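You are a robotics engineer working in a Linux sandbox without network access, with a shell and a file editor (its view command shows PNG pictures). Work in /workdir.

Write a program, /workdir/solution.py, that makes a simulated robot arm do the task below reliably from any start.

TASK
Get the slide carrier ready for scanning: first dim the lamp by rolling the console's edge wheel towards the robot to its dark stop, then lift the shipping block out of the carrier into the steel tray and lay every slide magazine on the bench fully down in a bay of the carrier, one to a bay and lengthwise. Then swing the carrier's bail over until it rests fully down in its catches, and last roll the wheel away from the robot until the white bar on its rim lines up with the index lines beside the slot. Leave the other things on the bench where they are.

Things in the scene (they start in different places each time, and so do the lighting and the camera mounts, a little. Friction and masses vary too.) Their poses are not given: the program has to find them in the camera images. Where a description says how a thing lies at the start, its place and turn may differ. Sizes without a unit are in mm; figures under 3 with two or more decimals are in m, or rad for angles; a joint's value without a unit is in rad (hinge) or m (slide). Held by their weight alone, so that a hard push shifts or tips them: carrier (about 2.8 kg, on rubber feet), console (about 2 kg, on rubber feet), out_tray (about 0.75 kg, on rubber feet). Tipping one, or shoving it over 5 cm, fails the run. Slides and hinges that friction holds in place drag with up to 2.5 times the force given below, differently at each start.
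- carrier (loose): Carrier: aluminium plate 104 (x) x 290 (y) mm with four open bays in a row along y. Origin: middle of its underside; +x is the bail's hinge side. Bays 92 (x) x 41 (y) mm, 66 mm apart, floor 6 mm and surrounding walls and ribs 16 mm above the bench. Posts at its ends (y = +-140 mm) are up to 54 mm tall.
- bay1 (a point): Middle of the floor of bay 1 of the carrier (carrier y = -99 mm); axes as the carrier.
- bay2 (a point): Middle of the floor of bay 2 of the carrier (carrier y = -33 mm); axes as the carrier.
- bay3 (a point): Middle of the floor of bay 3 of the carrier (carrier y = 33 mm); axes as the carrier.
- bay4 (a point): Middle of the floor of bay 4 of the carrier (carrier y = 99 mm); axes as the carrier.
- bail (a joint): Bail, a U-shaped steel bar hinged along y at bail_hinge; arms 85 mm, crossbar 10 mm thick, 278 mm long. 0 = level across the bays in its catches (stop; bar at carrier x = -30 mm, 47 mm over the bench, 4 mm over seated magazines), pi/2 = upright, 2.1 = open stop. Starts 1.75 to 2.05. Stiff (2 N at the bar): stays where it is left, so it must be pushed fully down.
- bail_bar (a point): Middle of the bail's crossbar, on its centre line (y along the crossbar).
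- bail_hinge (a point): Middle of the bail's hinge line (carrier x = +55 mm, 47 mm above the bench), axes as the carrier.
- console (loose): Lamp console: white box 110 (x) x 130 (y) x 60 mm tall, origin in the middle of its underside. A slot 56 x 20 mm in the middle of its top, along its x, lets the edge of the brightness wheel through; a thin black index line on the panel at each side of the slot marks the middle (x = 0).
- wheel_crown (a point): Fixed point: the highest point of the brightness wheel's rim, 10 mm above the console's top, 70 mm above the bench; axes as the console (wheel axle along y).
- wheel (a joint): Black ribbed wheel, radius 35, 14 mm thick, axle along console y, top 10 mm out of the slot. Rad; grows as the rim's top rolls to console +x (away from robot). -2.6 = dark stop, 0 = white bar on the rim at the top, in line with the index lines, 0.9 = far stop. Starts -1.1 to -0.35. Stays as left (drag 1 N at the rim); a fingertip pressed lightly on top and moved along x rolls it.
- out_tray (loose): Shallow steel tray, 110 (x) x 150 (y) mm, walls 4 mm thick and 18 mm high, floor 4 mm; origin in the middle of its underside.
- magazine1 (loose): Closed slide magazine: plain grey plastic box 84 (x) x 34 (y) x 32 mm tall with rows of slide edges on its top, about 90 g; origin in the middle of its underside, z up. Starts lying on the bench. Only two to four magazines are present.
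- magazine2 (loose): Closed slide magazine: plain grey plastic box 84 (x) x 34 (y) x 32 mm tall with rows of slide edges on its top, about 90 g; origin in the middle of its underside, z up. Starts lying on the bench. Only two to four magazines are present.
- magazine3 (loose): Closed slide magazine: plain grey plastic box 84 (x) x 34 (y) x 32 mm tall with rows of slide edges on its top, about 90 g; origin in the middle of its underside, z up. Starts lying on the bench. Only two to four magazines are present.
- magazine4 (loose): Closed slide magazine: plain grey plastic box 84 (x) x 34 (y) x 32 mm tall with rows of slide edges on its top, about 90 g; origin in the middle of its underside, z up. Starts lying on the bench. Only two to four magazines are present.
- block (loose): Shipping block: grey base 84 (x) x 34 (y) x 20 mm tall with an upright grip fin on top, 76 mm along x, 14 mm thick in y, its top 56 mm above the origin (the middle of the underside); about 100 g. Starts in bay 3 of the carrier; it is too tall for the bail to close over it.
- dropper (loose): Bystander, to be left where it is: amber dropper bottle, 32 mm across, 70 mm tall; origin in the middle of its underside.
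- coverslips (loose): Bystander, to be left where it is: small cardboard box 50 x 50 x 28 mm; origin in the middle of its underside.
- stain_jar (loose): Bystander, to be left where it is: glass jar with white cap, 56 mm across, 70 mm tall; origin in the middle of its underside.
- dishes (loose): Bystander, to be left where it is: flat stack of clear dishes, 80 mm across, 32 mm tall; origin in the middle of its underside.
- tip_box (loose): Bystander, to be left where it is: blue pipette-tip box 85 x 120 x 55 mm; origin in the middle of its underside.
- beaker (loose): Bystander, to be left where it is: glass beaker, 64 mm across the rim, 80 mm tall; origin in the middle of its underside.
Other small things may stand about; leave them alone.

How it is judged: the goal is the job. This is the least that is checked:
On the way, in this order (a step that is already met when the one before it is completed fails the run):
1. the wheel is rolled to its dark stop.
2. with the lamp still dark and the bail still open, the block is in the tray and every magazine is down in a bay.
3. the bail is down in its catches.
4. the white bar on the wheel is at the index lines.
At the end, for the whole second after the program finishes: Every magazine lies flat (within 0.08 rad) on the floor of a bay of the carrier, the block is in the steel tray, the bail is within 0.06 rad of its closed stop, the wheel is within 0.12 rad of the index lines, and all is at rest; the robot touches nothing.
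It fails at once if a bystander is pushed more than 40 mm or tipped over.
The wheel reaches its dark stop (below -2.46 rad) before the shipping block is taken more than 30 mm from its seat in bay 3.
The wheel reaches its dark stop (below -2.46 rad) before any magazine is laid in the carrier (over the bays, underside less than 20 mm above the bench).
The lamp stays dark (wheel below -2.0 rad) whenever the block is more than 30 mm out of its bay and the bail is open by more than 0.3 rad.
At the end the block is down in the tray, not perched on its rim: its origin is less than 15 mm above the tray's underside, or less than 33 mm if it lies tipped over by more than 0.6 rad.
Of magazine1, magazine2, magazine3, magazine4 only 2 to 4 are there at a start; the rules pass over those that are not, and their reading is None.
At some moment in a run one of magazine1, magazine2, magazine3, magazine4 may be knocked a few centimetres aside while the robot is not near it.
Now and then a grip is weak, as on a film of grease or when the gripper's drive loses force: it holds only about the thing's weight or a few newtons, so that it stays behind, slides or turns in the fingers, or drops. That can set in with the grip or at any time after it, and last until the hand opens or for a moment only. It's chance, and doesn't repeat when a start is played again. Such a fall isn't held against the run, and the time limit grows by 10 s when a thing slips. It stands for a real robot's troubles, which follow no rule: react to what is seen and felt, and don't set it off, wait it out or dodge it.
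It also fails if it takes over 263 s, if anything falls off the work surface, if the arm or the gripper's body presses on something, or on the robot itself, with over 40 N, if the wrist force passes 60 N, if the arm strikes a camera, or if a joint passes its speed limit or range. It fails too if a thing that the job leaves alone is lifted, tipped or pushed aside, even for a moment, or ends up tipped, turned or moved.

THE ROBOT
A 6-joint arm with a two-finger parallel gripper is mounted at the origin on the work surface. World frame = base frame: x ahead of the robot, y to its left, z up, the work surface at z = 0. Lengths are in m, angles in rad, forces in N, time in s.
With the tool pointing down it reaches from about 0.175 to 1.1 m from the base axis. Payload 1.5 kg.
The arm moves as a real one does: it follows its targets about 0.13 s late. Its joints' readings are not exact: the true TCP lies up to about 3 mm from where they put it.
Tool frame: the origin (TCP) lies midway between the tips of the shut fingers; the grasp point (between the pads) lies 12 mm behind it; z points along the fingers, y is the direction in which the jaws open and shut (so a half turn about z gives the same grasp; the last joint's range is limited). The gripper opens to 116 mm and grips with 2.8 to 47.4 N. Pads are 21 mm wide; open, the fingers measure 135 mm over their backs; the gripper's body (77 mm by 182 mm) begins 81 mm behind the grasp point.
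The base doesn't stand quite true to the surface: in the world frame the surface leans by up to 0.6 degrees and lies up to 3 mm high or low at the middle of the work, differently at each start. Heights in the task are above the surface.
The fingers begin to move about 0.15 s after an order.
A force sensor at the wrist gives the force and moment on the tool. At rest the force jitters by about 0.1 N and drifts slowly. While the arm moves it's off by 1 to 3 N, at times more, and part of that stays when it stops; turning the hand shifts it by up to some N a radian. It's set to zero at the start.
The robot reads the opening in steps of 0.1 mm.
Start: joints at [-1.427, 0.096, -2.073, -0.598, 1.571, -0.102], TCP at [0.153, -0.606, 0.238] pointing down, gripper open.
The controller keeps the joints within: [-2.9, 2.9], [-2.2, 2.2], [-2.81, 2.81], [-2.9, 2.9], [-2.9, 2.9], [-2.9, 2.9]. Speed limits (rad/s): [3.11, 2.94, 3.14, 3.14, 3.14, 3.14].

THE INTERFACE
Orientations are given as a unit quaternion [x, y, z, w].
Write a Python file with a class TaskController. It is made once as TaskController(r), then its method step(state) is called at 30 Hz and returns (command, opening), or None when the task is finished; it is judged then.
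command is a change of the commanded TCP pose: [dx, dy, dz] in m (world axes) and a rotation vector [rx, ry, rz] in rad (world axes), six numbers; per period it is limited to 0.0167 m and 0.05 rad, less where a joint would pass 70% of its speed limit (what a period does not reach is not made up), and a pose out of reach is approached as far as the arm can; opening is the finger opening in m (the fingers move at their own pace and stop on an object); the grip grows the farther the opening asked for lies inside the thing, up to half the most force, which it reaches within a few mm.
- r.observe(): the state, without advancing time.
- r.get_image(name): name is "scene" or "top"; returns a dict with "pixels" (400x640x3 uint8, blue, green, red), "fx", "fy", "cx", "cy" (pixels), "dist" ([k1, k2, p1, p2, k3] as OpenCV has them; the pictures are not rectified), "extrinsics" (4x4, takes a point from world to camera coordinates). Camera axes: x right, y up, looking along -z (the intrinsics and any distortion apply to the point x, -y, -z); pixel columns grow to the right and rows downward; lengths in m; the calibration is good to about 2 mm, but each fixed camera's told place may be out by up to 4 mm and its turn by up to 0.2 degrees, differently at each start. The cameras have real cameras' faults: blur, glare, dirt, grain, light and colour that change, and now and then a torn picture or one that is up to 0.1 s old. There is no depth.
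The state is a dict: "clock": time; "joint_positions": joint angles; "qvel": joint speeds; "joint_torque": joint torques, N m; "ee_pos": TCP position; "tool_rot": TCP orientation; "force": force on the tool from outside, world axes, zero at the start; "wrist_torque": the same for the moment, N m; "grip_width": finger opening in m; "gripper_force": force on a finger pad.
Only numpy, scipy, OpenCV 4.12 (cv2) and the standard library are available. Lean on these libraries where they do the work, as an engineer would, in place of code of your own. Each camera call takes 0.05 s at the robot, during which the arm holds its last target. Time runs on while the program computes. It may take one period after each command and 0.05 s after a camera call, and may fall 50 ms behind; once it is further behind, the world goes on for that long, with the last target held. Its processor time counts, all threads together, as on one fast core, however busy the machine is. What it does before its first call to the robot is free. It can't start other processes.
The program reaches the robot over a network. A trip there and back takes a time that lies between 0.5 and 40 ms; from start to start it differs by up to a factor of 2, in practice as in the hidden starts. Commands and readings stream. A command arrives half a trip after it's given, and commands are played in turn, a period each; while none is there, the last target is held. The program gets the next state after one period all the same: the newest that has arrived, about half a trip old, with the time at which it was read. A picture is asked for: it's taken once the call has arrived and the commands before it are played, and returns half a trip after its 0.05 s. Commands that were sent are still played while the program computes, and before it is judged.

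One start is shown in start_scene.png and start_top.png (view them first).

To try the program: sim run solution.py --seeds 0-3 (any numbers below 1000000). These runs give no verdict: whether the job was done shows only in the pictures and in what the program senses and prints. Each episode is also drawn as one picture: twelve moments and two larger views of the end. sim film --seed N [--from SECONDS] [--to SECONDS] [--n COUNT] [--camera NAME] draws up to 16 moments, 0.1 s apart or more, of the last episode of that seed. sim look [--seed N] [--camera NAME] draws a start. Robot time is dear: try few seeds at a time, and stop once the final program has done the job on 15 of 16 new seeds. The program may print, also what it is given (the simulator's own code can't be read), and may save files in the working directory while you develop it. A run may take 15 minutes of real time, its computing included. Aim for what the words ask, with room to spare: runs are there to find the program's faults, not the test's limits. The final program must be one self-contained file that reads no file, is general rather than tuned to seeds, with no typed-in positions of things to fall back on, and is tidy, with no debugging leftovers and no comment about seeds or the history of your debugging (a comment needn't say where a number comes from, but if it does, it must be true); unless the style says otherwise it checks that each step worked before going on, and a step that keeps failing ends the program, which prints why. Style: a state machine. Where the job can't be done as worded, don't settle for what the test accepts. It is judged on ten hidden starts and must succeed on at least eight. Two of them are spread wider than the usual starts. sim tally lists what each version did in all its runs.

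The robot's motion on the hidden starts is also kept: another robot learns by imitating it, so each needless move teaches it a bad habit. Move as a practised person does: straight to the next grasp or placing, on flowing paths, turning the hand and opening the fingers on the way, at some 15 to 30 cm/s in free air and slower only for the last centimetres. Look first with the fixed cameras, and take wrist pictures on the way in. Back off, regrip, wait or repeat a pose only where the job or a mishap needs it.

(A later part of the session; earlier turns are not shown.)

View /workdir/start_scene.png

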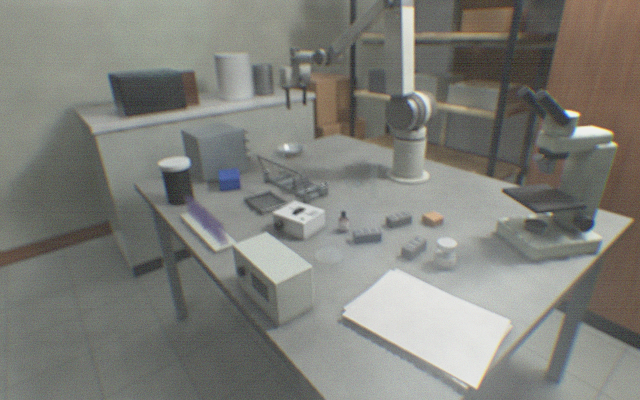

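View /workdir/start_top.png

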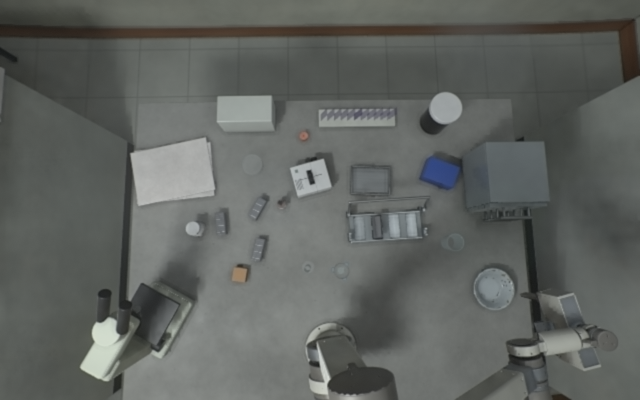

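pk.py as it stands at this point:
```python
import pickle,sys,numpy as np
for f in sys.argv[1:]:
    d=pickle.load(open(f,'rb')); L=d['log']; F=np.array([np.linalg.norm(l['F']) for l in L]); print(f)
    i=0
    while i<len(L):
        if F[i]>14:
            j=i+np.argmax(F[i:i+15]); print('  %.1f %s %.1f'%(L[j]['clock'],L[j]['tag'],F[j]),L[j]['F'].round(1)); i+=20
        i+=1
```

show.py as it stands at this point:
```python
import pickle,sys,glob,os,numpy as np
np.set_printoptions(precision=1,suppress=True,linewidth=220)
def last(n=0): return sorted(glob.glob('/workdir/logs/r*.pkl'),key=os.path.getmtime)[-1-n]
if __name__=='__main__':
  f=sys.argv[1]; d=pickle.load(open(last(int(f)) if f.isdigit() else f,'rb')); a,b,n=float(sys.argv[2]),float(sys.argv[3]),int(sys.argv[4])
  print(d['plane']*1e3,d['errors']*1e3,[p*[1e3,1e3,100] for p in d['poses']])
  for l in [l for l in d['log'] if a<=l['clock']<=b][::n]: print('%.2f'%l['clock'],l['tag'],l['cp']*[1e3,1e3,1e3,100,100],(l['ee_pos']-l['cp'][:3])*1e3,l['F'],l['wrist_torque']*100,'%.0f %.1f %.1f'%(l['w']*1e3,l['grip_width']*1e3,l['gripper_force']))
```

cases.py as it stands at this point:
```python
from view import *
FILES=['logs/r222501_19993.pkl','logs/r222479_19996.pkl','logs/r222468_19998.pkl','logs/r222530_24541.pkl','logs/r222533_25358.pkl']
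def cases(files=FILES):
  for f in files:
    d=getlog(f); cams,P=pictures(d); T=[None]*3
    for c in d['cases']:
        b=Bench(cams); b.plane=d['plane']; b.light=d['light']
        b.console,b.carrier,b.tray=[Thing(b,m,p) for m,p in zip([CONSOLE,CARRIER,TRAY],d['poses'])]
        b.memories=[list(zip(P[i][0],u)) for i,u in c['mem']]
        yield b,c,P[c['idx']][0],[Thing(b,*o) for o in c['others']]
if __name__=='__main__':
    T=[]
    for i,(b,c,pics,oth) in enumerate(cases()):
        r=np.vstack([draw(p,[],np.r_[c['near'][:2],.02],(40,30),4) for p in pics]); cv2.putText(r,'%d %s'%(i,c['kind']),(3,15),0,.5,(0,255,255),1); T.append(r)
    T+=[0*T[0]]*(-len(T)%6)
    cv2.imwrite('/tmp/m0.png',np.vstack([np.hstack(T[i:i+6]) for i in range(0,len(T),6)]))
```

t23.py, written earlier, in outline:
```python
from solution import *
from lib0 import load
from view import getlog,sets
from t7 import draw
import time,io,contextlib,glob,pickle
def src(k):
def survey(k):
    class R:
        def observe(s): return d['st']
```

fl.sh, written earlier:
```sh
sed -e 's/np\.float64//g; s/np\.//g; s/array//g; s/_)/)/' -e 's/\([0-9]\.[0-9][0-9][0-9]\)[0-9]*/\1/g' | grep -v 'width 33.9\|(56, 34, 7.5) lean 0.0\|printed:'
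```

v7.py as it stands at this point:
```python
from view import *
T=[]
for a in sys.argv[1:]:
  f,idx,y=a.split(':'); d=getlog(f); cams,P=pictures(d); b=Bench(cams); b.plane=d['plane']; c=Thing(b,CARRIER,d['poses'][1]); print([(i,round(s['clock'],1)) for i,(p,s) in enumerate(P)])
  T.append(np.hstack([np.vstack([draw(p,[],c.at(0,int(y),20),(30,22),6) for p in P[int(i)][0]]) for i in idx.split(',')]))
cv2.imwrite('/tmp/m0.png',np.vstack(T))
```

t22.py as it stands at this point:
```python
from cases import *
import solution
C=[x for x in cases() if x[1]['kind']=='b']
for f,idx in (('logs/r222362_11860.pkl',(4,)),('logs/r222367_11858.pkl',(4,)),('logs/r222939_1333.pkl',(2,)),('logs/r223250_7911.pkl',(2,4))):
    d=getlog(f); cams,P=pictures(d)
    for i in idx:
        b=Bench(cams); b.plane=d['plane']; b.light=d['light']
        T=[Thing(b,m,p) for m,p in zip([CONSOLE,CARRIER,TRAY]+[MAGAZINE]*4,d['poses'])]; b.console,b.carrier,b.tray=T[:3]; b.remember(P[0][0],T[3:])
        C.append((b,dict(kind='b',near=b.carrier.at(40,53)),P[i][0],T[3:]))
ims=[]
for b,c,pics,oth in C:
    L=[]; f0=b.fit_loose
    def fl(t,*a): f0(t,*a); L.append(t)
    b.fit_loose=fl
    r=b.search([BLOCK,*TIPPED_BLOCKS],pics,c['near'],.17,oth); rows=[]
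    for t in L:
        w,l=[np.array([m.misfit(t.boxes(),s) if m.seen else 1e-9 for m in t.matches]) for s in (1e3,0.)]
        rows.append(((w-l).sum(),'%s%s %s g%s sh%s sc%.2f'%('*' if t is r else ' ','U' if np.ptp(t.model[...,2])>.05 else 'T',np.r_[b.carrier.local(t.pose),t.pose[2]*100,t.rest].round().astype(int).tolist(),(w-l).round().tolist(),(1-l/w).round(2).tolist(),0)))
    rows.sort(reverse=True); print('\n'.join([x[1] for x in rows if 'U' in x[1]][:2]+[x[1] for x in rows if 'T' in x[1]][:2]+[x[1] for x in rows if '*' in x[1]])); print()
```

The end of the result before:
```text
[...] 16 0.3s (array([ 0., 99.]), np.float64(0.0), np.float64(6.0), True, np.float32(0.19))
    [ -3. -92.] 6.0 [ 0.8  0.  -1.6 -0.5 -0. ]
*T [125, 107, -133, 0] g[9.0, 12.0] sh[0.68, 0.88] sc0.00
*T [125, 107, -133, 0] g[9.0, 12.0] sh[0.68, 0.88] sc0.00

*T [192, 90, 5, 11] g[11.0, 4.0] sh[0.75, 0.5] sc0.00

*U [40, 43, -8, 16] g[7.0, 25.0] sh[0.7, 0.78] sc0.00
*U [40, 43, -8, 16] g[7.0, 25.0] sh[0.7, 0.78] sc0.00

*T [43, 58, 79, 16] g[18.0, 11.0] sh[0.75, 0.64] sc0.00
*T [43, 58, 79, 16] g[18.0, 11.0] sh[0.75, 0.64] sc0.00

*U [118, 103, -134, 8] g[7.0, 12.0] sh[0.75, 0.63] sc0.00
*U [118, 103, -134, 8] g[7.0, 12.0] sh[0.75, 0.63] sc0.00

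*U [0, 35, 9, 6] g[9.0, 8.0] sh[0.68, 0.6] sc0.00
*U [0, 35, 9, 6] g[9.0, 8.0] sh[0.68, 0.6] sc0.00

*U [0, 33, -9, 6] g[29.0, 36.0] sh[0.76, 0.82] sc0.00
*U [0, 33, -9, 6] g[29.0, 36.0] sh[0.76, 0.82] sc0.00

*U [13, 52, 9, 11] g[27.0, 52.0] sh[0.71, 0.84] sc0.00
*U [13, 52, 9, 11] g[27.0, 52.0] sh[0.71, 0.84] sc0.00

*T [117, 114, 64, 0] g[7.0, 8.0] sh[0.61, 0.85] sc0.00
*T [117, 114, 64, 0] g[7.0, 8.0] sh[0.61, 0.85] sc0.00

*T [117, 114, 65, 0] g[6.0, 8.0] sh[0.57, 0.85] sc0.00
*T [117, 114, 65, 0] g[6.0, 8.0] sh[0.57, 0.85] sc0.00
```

```bash
cd /workdir && cp dev.py f1.py; echo "FAULTS=[('place_block','gone>15'),('place_magazine','off(19,0)'),('place_magazine','z>75'),('place_magazine','cy<115 and z<90')]" >> f1.py;  sim run f1.py --seeds 126-128 | sh fl.sh
```

```text
seed 126: ran (48.96 s, 2.92 s of it while the program computed)
  peaks (forces smoothed over 0.04 s; joint_speed as a share of its limit): {'wrist_N': 56.44, 'joint_speed': 0.34}
       0.2 s  found 3 magazines; the bail stands at 1.89 rad
       9.4 s  the wheel met its dark stop after 1.79 rad
      14.0 s  FAULT gone>15
      14.6 s  place_block: it slipped out of the fingers
      16.4 s  block found [ 0.487 -0.165  0.117] 16.0
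      22.4 s  pick_block: the fingers shut to 68 mm instead of 84
      24.7 s  a magazine has moved by 72 mm
      24.7 s  block found [ 0.405 -0.223  0.429] 0.0
      29.1 s  pick_block: a finger landed on something
      31.3 s  block found [ 0.405 -0.223  0.429] 0.0
      35.0 s  pick_block: a finger landed on something
      37.1 s  block found [ 0.416 -0.232  0.444] 0.0
      41.4 s  pick_block: a finger landed on something
      43.5 s  block found [ 0.416 -0.232  0.444] 0.0
      47.3 s  pick_block: a finger landed on something
      47.7 s  giving up: pick_block failed 5 times
    logs/r224553_8747.pkl
seed 127: ran (102.62 s, 6.81 s of it while the program computed)
  peaks (forces smoothed over 0.04 s; joint_speed as a share of its limit): {'wrist_N': 23.03, 'joint_speed': 0.5}
       0.2 s  found 2 magazines; the bail stands at 2.01 rad
       9.7 s  the wheel met its dark stop after 1.97 rad
      14.2 s  FAULT gone>15
      14.8 s  place_block: it slipped out of the fingers
      16.6 s  block found [ 0.537 -0.168  0.159] 6.0
      21.8 s  pick_block: the fingers shut to 35 mm instead of 14
      23.9 s  block found [ 0.527 -0.175  0.097] 6.0
      27.6 s  pick_block: a finger landed on something
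      29.2 s  block found [ 0.527 -0.175  0.097] 6.0
      34.8 s  pick_block: the fingers shut to 36 mm instead of 14
      36.9 s  block found [ 0.534 -0.164   0.155 ] 16.0
      46.0 s  landed Contact(first=(9.771), lever=([ 0.009, -0.030,  0.        ]), firm=(9.402), sideways=False) False
      48.8 s  block found [ 0.687 -0.140 -1.549 ] 11.0
      48.8 s  the block is in the tray
      51.5 s  magazine found [-27. 374.] 0.0 0.29 of 0.25
      51.5 s  grasp [0. 0.] (102, 84, (8.214)) lean -0.3
      55.5 s  width 83.8
      55.5 s  moving the magazine to where there is room
      61.1 s  magazine found [ -1. 523.] 0.0 0.24 of 0.25
      65.3 s  FAULT off(19,0)
      65.8 s  FAULT z>75
      66.4 s  place_magazine: it slipped out of the fingers
      68.0 s  magazine found [ 23. 512.] 0.0 0.33 of 0.25
      74.7 s  FAULT cy<115 and z<90
      75.3 s  place_magazine: it slipped out of the fingers
      77.3 s  magazine found [ 0. 99.] 6.0 0.37 of 0.25
      80.2 s  pinch 26.1
      80.2 s  a magazine is down in bay 4
      88.1 s  landed Contact(first=(0.715), lever=([-0.030 , -0.036,  0.        ]), firm=(0.715), sideways=False) False
      88.1 s  a magazine is down in bay 3
      93.7 s  bail +1.7
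      93.7 s  the bail is down in its catches
     101.1 s  wheel reckoned at +0.029, seen at 0.020
     101.1 s  done
    logs/r224608_8746.pkl
seed 128: ran (72.38 s, 2.89 s of it while the program computed)
  peaks (forces smoothed over 0.04 s; joint_speed as a share of its limit): {'wrist_N': 28.76, 'joint_speed': 0.36}
       0.2 s  found 2 magazines; the bail stands at 1.93 rad
       9.9 s  the wheel met its dark stop after 2.07 rad
      14.6 s  FAULT gone>15
      15.2 s  place_block: it slipped out of the fingers
      17.0 s  block found [ 0.464 -0.127 -0.017] 11.0
      25.1 s  landed Contact(first=(3.340), lever=([-0.006,  0.008,  0.        ]), firm=(3.276), sideways=False) False
      27.9 s  block found [ 0.627 -0.242 -0.068] 4.0
      27.9 s  the block is in the tray
      32.0 s  FAULT off(19,0)
      32.5 s  FAULT z>75
      33.1 s  place_magazine: it slipped out of the fingers
      34.8 s  magazine found [167. 388.] 0.0 0.57 of 0.45
      41.7 s  FAULT cy<115 and z<90
      42.3 s  place_magazine: it slipped out of the fingers
      44.2 s  magazine found [ 1. 94.] 6.0 0.37 of 0.45
      47.0 s  pinch 26.1
      47.0 s  a magazine is down in bay 4
      55.1 s  landed Contact(first=(-2.381), lever=([ 0.012, -0.031,  0.        ]), firm=(-2.381), sideways=False) False
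      55.1 s  a magazine is down in bay 3
      60.8 s  bail +0.2
      60.8 s  the bail is down in its catches
      68.1 s  wheel reckoned at -0.045, seen at -0.077
      68.1 s  check_wheel: the white bar is -0.08 rad off
      70.9 s  wheel reckoned at -0.045, seen at -0.047
      70.9 s  done
    logs/r224566_8750.pkl
seed 126 drawn, picture: /workdir/pics/film_97_126.png
seed 127 drawn, picture: /workdir/pics/film_97_127.png
seed 128 drawn, picture: /workdir/pics/film_97_128.png
3 run
```

```bash
cd /workdir && export OMP_NUM_THREADS=1 OPENBLAS_NUM_THREADS=1; sed -i 's/c.at(0,int(y),20),(30,22),6/c.at(20,int(y),20),(36,30),4/' v7.py; python3 v7.py logs/r224553_8747.pkl:2,3,4,5,6:50 logs/r224608_8746.pkl:2,3,4,7,10:50; python3 pk.py logs/r224553_8747.pkl; python3 show.py logs/r224553_8747.pkl 19.5 22.5 3 | cut -c 1-200
```

View /tmp/m0.png

```text
[(0, 0.2), (1, 13.0), (2, 16.6), (3, 21.4), (4, 24.9), (5, 31.5), (6, 37.4), (7, 43.7)]
[(0, 0.2), (1, 13.2), (2, 16.9), (3, 21.3), (4, 24.1), (5, 29.5), (6, 34.3), (7, 37.1), (8, 42.6), (9, 49.0), (10, 51.7), (11, 55.4), (12, 61.3), (13, 65.1), (14, 68.2), (15, 71.8), (16, 77.5), (17, 80.2), (18, 83.6), (19, 101.2)]
logs/r224553_8747.pkl
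  6.5 dim_lamp/stroke 15.8 [ 6.7  6.8 12.5]
  9.3 dim_lamp/stroke 15.9 [10.8 -1.  11.7]
  29.1 pick_block/take/travel/ease_off/wait 57.4 [-31.4  11.8  46.5]
  35.0 pick_block/take/travel/ease_off/wait 60.6 [-33.2  12.9  49. ]
  41.3 pick_block/take/travel/ease_off/wait 63.9 [-35.7  12.9  51.4]
  47.3 pick_block/take/travel/ease_off/wait 62.2 [-34.4  13.1  50.1]
[-2.3  1.  -4.7] [[-1.2  1.8 -0.5 -1.1  0.2  1.2]
 [ 1.3 -1.4 -0.5 -1.5 -0.2 -2. ]] [array([641.8,  70.1, -24. ]), array([ 502.9, -200.7,   11.4]), array([ 653. , -133.7,  -11.3]), array([436.8, 228.8, -29.5]), array([354.5, 301.2,  58.8]), array([36
19.52 pick_block/take/travel [ 487.5 -165.5   66.9 -145.4    0. ] [ 1.4 -0.2  8.2] [-0.3  0.1 -0.3] [0.2 0.5 2.7] 112 112.0 0.0
19.62 pick_block/take/travel [ 487.5 -165.5   64.  -145.4    0. ] [ 0.9 -0.3  6.6] [-0.2  0.   0. ] [0.1 1.6 0.1] 112 112.0 0.0
19.73 pick_block/take/travel [ 487.5 -165.5   61.4 -145.4    0. ] [ 0.5 -0.6  5.7] [0.2 0.1 0. ] [-0.5 -1.2  1.4] 112 112.0 0.0
19.82 pick_block/take/travel [ 487.5 -165.5   58.9 -145.4    0. ] [ 0.4 -0.7  5.3] [ 0.2  0.2 -0. ] [-0.2  0.1 -0.7] 112 112.0 0.0
19.93 pick_block/take/travel [ 487.5 -165.5   56.3 -145.4    0. ] [ 0.3 -0.7  5.2] [-0.1  0.3  0.3] [-1.5  0.   1.2] 112 112.0 0.0
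20.02 pick_block/take/travel [ 487.5 -165.5   53.7 -145.4    0. ] [ 0.2 -0.7  5.1] [0.  0.2 0.1] [ 0.7 -1.3  0.9] 112 112.0 0.0
20.12 pick_block/take/travel [ 487.5 -165.5   51.1 -145.4    0. ] [ 0.1 -0.6  5. ] [0.  0.2 0.2] [-0.8 -0.9  0.6] 112 112.0 0.0
20.23 pick_block/take/travel [ 487.5 -165.5   48.5 -145.4    0. ] [ 0.1 -0.6  4.9] [ 0.1 -0.1  0.2] [-1.4 -0.3 -0.3] 112 112.0 0.0
20.32 pick_block/take/travel [ 487.5 -165.5   45.9 -145.4    0. ] [ 0.1 -0.6  4.9] [ 0.1 -0.   0.3] [ 0.2  0.2 -0.9] 112 112.0 0.0
20.43 pick_block/take/travel [ 487.5 -165.5   43.4 -145.4    0. ] [ 0.1 -0.6  4.9] [-0.1  0.1 -0.1] [ 1.   1.8 -0.2] 112 112.0 0.0
20.52 pick_block/take/travel [ 487.5 -165.5   40.8 -145.4    0. ] [ 0.1 -0.6  4.9] [0.1 0.2 0. ] [-0.6  0.9 -0.9] 112 112.0 0.0
20.62 pick_block/take/travel [ 487.5 -165.5   38.2 -145.4    0. ] [ 0.  -0.5  4.8] [-0.  -0.   0.1] [-1.  -0.1  0.4] 112 112.0 0.0
20.73 pick_block/take/travel [ 487.5 -165.5   35.6 -145.4    0. ] [-0.  -0.5  4.8] [-0.  -0.3  0.1] [-0.5  0.2  0.5] 112 112.0 0.0
20.82 pick_block/take/travel [ 487.5 -165.5   33.  -145.4    0. ] [-0.1 -0.5  4.8] [-0.1  0.1 -0.1] [-0.4  0.3  0.8] 112 112.0 0.0
20.93 pick_block/take/travel [ 487.5 -165.5   30.8 -145.4    0. ] [-0.1 -0.5  4.4] [-0.1 -0.1 -0.1] [-0.5 -0.5  0.3] 112 112.0 0.0
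21.02 pick_block/take/travel [ 487.5 -165.5   30.3 -145.4    0. ] [-0.3 -0.4  2.3] [0.2 0.2 0. ] [-0.9 -0.   1.5] 112 112.0 0.0
21.12 pick_block/take/travel [ 487.5 -165.5   30.3 -145.4    0. ] [-0.6 -0.2  0.4] [-0.1 -0.1 -0.1] [1.4 1.1 0.1] 112 112.0 0.0
21.23 pick_block/take/wait [ 487.5 -165.5   30.3 -145.4    0. ] [-0.5 -0.3  0.3] [0.1 0.1 0.1] [-0.2 -0.5  0.4] 68 112.0 0.0
21.32 pick_block/take [ 487.5 -165.5   30.3 -145.4    0. ] [-0.5 -0.3  0.3] [ 0.  -0.1  0.1] [-0.8 -0.4  0.2] 68 111.5 0.0
21.53 pick_block/take/fingers_still [ 487.5 -165.5   30.3 -145.4    0. ] [-0.5 -0.3  0.3] [-0.   0.   0.1] [ 1.9  4.3 -0.1] 68 88.1 0.1
21.63 pick_block/take/fingers_still [ 487.5 -165.5   30.3 -145.4    0. ] [-0.5 -0.3  0.3] [-0.   0.   0.1] [-0.1  0.8 -0.5] 68 75.1 0.0
21.73 pick_block/take/fingers_still [ 487.5 -165.5   30.3 -145.4    0. ] [-0.5 -0.3  0.3] [ 0.   0.  -0.1] [-1.   0.5  0.2] 68 68.9 0.0
21.83 pick_block/take/release/wait [ 487.5 -165.5   30.3 -145.4    0. ] [-0.5 -0.3  0.3] [ 0.1  0.  -0. ] [-0.5 -1.3  0. ] 112 68.1 0.0
21.93 pick_block/take/release/wait [ 487.5 -165.5   30.3 -145.4    0. ] [-0.5 -0.3  0.3] [-0. -0.  0.] [ 0.7 -0.1  0.1] 112 68.0 0.0
22.03 pick_block/take/release/fingers_still [ 487.5 -165.5   30.3 -145.4    0. ] [-0.5 -0.3  0.3] [-0.   0.  -0.1] [0.3 0.1 1.2] 112 74.2 0.0
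22.13 pick_block/take/release/fingers_still [ 487.5 -165.5   30.3 -145.4    0. ] [-0.5 -0.3  0.3] [ 0.2 -0.   0.1] [ 1.2 -8.6 -0.1] 112 86.5 0.2
22.23 pick_block/take/release/fingers_still [ 487.5 -165.5   30.3 -145.4    0. ] [-0.5 -0.3  0.3] [-0.1  0.2 -0.1] [-0.1  0.7 -0.1] 112 99.4 0.0
22.33 pick_block/take/release/fingers_still [ 487.5 -165.5   30.3 -145.4    0. ] [-0.5 -0.3  0.3] [ 0.1 -0.   0.1] [ 0.3  0.3 -0.2] 112 109.9 0.0
22.43 back_off/travel [ 487.5 -165.5   30.9 -145.4    0. ] [-0.5 -0.3 -0.4] [-0.1  0.   0.1] [-0.5  0.5  0.4] 112 111.8 0.0
```

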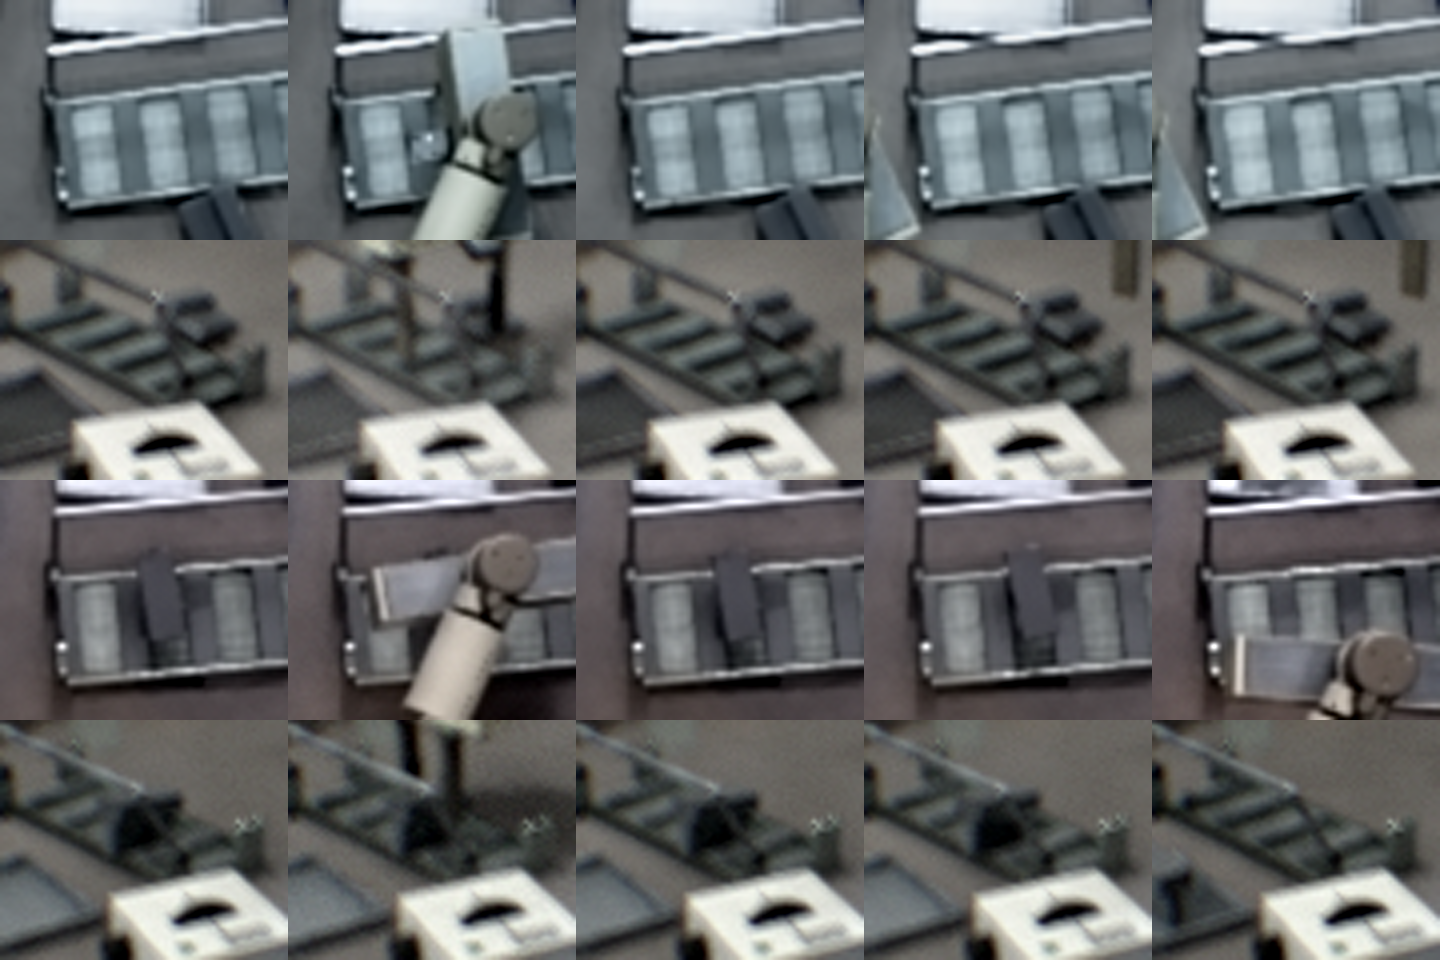

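```bash
cd /workdir && export OMP_NUM_THREADS=1 OPENBLAS_NUM_THREADS=1; cat > t25.py <<'E'
from cases import *
def bcases():
  C=[x for x in cases() if x[1]['kind']=='b']
  for f,idx in (('logs/r222362_11860.pkl',(4,)),('logs/r222367_11858.pkl',(4,)),('logs/r222939_1333.pkl',(2,)),('logs/r223250_7911.pkl',(2,)),('logs/r224553_8747.pkl',(2,4)),('logs/r224608_8746.pkl',(2,9)),('logs/r224566_8750.pkl',(2,4)),('logs/r224038_27176.pkl',(2,))):
    d=getlog(f); cams,P=pictures(d)
    for i in idx:
        b=Bench(cams); b.plane=d['plane']; b.light=d['light']
        T=[Thing(b,m,p) for m,p in zip([CONSOLE,CARRIER,TRAY]+[MAGAZINE]*4,d['poses'])]; b.console,b.carrier,b.tray=T[:3]; b.remember(P[0][0],T[3:])
        tray=(f[-8:-4],i) in (('8746',9),('8750',4),('7176',2))
        C.append((b,dict(kind='b',near=b.tray.at() if tray else b.carrier.at(40,43)),P[i][0],[t for t in T[3:] if not b.carrier.covers(t.pose,60,150)]))
  return C
if __name__=='__main__':
  T=[]
  for i,(b,c,pics,oth) in enumerate(bcases()):
    L=[]; f0=b.match_loose
    def fl(t,*a):
        f0(t,*a)
        if t not in L: L.append(t)
    b.match_loose=fl
    r=b.search([BLOCK,*TIPPED_BLOCKS],pics,c['near'],.17,oth); rows=[]
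    for t in L:
        w,l=[np.array([m.misfit(t.boxes(),s) if m.seen else 1e-9 for m in t.matches]) for s in (1e3,0.)]
        rows.append(((w-l).sum(),'%s%s %s g%s sh%s'%('*' if t is r else ' ','U' if np.ptp(t.model[...,2])>.05 else 'T',np.r_[b.carrier.local(t.pose),t.pose[2]*100,t.rest].round().astype(int).tolist(),(w-l).round().tolist(),(1-l/w).round(2).tolist())))
    rows.sort(reverse=True); print(i,' | '.join([x[1] for x in rows if 'U' in x[1]][:1]+[x[1] for x in rows if 'T' in x[1]][:1]+[x[1] for x in rows if '*' in x[1]]))
    at=r.at(z=20) if r else np.r_[c['near'][:2],.02]
    im=np.vstack([np.hstack([draw(p,bx,at,(24,24),4) for bx in ([],[r.boxes()] if r else [])]) for p in pics]); cv2.putText(im,'%d'%(i),(3,15),0,.5,(0,255,255),1); T.append(im)
  T+=[0*T[0]]*(-len(T)%4)
  cv2.imwrite('/tmp/m0.png',np.vstack([np.hstack(T[i:i+4]) for i in range(0,len(T),4)]))
E
python3 t25.py
```

View /tmp/m0.png

```text
0  U [126, 101, -143, 0] g[8.0, 7.0] sh[0.57, 0.59] | *T [125, 107, -133, 0] g[9.0, 12.0] sh[0.68, 0.88] | *T [125, 107, -133, 0] g[9.0, 12.0] sh[0.68, 0.88]
1  U [193, 118, 12, 4] g[7.0, 6.0] sh[0.79, 0.63] |  T [194, 119, 11, 4] g[11.0, 4.0] sh[0.76, 0.5] | *T [192, 90, 5, 11] g[11.0, 4.0] sh[0.75, 0.5]
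2  U [39, 42, -8, 11] g[7.0, 25.0] sh[0.69, 0.76] |  T [34, 23, 9, 16] g[5.0, 21.0] sh[0.47, 0.7] | *U [40, 43, -8, 16] g[7.0, 25.0] sh[0.7, 0.78]
3  U [45, 67, -210, 0] g[5.0, 15.0] sh[0.33, 0.74] | *T [43, 58, 79, 16] g[18.0, 11.0] sh[0.75, 0.64] | *T [43, 58, 79, 16] g[18.0, 11.0] sh[0.75, 0.64]
4 *U [118, 103, -134, 8] g[7.0, 12.0] sh[0.75, 0.63] |  T [91, 96, -148, 8] g[6.0, 13.0] sh[0.62, 0.66] | *U [118, 103, -134, 8] g[7.0, 12.0] sh[0.75, 0.63]
5 *U [0, 35, 9, 6] g[9.0, 8.0] sh[0.68, 0.6] |  T [4, 44, 11, 16] g[17.0, 8.0] sh[0.69, 0.59] | *U [0, 35, 9, 6] g[9.0, 8.0] sh[0.68, 0.6]
6 *U [0, 33, -9, 6] g[29.0, 36.0] sh[0.76, 0.82] |  T [-1, 27, -9, 16] g[50.0, 34.0] sh[0.76, 0.79] | *U [0, 33, -9, 6] g[29.0, 36.0] sh[0.76, 0.82]
7 *U [13, 52, 9, 11] g[27.0, 52.0] sh[0.71, 0.84] |  T [2, 20, 4, 11] g[27.0, 53.0] sh[0.68, 0.83] | *U [13, 52, 9, 11] g[27.0, 52.0] sh[0.71, 0.84]
8  U [118, 109, 64, 0] g[5.0, 6.0] sh[0.58, 0.65] | *T [117, 114, 64, 0] g[7.0, 8.0] sh[0.61, 0.85] | *T [117, 114, 64, 0] g[7.0, 8.0] sh[0.61, 0.85]
9  U [-98, -6, 24, 0] g[3.0, 4.0] sh[0.36, 0.38] | *T [-96, -11, 42, 0] g[5.0, 4.0] sh[0.4, 0.46] | *T [-96, -11, 42, 0] g[5.0, 4.0] sh[0.4, 0.46]
10  U [-93, -14, 40, 0] g[4.0, 3.0] sh[0.41, 0.35] | *T [-99, -11, 43, 0] g[6.0, 4.0] sh[0.41, 0.47] | *T [-99, -11, 43, 0] g[6.0, 4.0] sh[0.41, 0.47]
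11 *U [0, 33, 10, 6] g[2.0, 9.0] sh[0.28, 0.67] |  T [-3, 26, 21, 11] g[5.0, 7.0] sh[0.52, 0.63] | *U [0, 33, 10, 6] g[2.0, 9.0] sh[0.28, 0.67]
12  U [190, 47, -157, 4] g[19.0, 3.0] sh[0.94, 0.38] |  T [164, 51, -155, 4] g[26.0, 3.0] sh[0.89, 0.35] | *T [163, 52, -155, 11] g[26.0, 3.0] sh[0.89, 0.35]
13 *U [6, -34, -2, 11] g[32.0, 11.0] sh[0.78, 0.39] |  T [6, -29, -1, 16] g[36.0, 11.0] sh[0.77, 0.45] | *U [6, -34, -2, 11] g[32.0, 11.0] sh[0.78, 0.39]
14 *U [171, -146, -7, 4] g[20.0, 11.0] sh[0.88, 0.38] |  T [170, -154, -9, 11] g[22.0, 11.0] sh[0.7, 0.37] | *U [171, -146, -7, 4] g[20.0, 11.0] sh[0.88, 0.38]
15 *U [166, 20, 2, 4] g[16.0, 29.0] sh[0.87, 0.79] |  T [162, 4, 17, 11] g[17.0, 20.0] sh[0.71, 0.65] | *U [166, 20, 2, 4] g[16.0, 29.0] sh[0.87, 0.79]
```

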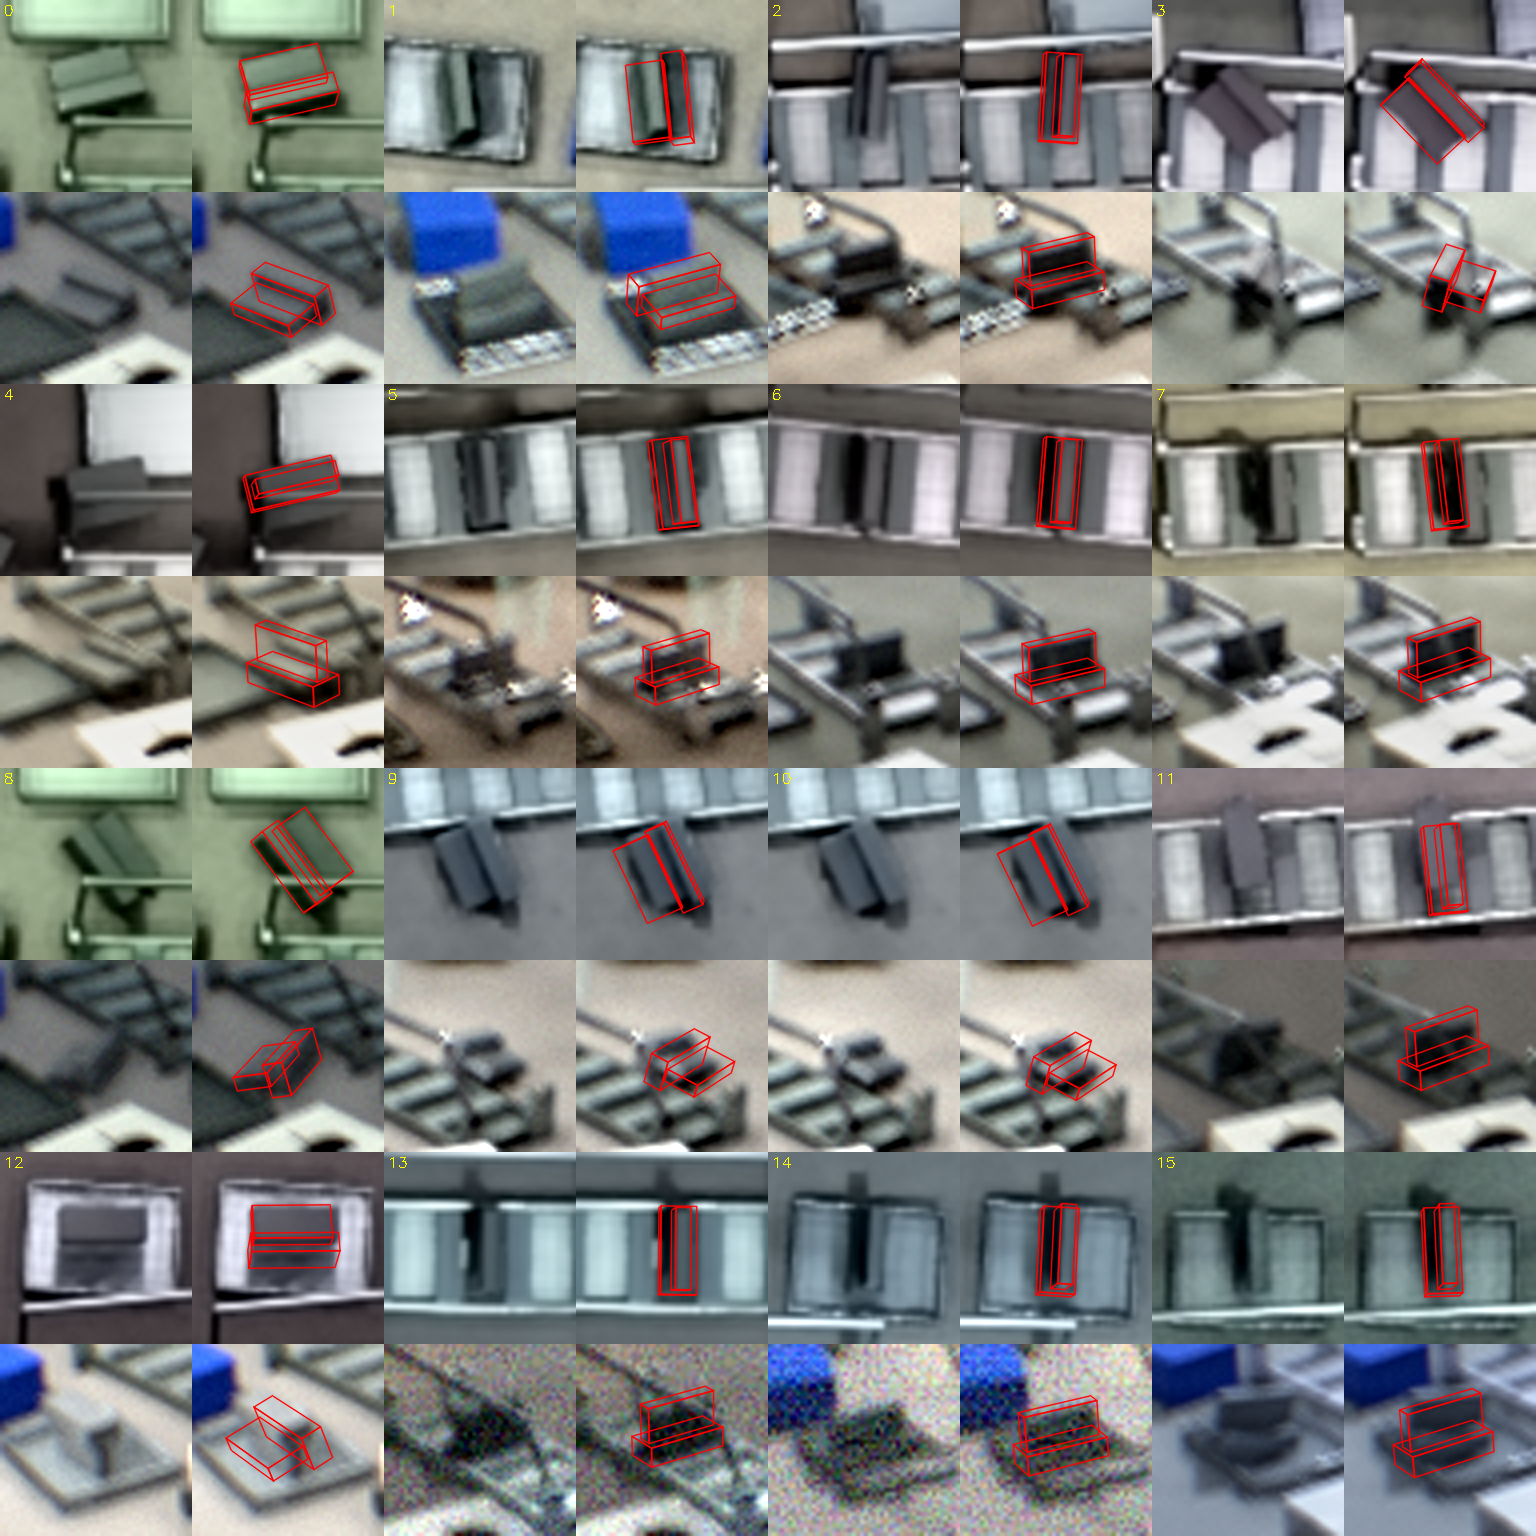

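```bash
cd /workdir && export OMP_NUM_THREADS=1 OPENBLAS_NUM_THREADS=1; sim tally | tail -40; cat > t26.py <<'E'
from t23 import *
R={}
for k in KEYS:
    b=(c:=survey(k)).bench
    for n,t in [('console',b.console),('carrier',b.carrier),('tray',b.tray)]+[('mag',m) for m in c.magazines]: R.setdefault(n,[]).append(t.pose*[1e3,1e3,100])
    R.setdefault('tray-carrier',[]).append(np.r_[b.carrier.local(b.tray.pose),0])
for n,v in R.items(): print(n,np.min(v,0),np.max(v,0))
cam=b.cameras[0]
for p in ([.18,-.6,0],[.84,-.6,0],[.18,.7,0],[.9,.7,0]): print(cam.project(np.array(p)),b.cameras[1].project(np.array(p)))
E
python3 t26.py
```

```text
versions 1-8: 65 runs
version 9, dev.py: 3 runs, on seeds 100-102; peak wrist force 36 N, highest fall 0 mm, largest shift of a thing to be left alone 0 mm
version 10, fa.py: 2 runs, on seeds 103-104; peak wrist force 17 N, highest fall 0 mm, largest shift of a thing to be left alone 10 mm
version 11, fa.py: 6 runs, on seeds 105-110; peak wrist force 60 N, highest fall 113 mm, largest shift of a thing to be left alone 4 mm
version 12, fa.py: 1 runs, on seeds 111; peak wrist force 57 N, highest fall 0 mm, largest shift of a thing to be left alone 0 mm
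version 13, fb.py: 1 runs, on seeds 105; peak wrist force 17 N, highest fall 0 mm, largest shift of a thing to be left alone 0 mm
version 14, fa.py: 1 runs, on seeds 111; peak wrist force 53 N, highest fall 24 mm, largest shift of a thing to be left alone 0 mm
version 15, fb.py: 1 runs, on seeds 105; peak wrist force 17 N, highest fall 30 mm, largest shift of a thing to be left alone 0 mm
version 16, dev.py: 4 runs, on seeds 112-115; peak wrist force 58 N, highest fall 1 mm, largest shift of a thing to be left alone 0 mm
version 17, dev.py: 4 runs, on seeds 116-119; peak wrist force 26 N, highest fall 0 mm, largest shift of a thing to be left alone 0 mm
version 18, dev.py: 4 runs, on seeds 120-123; peak wrist force 27 N, highest fall 1 mm, largest shift of a thing to be left alone 0 mm
version 19, f1.py: 2 runs, on seeds 124-125; peak wrist force 31 N, highest fall 1 mm, largest shift of a thing to be left alone 0 mm
version 20, f1.py: 3 runs, on seeds 126-128; peak wrist force 56 N, highest fall 82 mm, largest shift of a thing to be left alone 0 mm
The program as it stands hasn't run.
console [534.  -45.3 -34. ] [703.  186.7  42.1]
carrier [ 382.2 -309.8  -12.5] [550.5 -46.   11.3]
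tray [ 552.5 -306.   -16.5] [708.7 -67.   15.3]
mag [291.  -53.4 -86.7] [680.8 469.2  74.3]
tray-carrier [ 133.9 -247.6    0. ] [303.  200.5   0. ]
[484.7 296.1] [304.2 157.4]
[472.4 126.9] [176.9 181.9]
[139.3 301.6] [571.3 285.5]
[148.3 117.5] [380.1 443. ]
```

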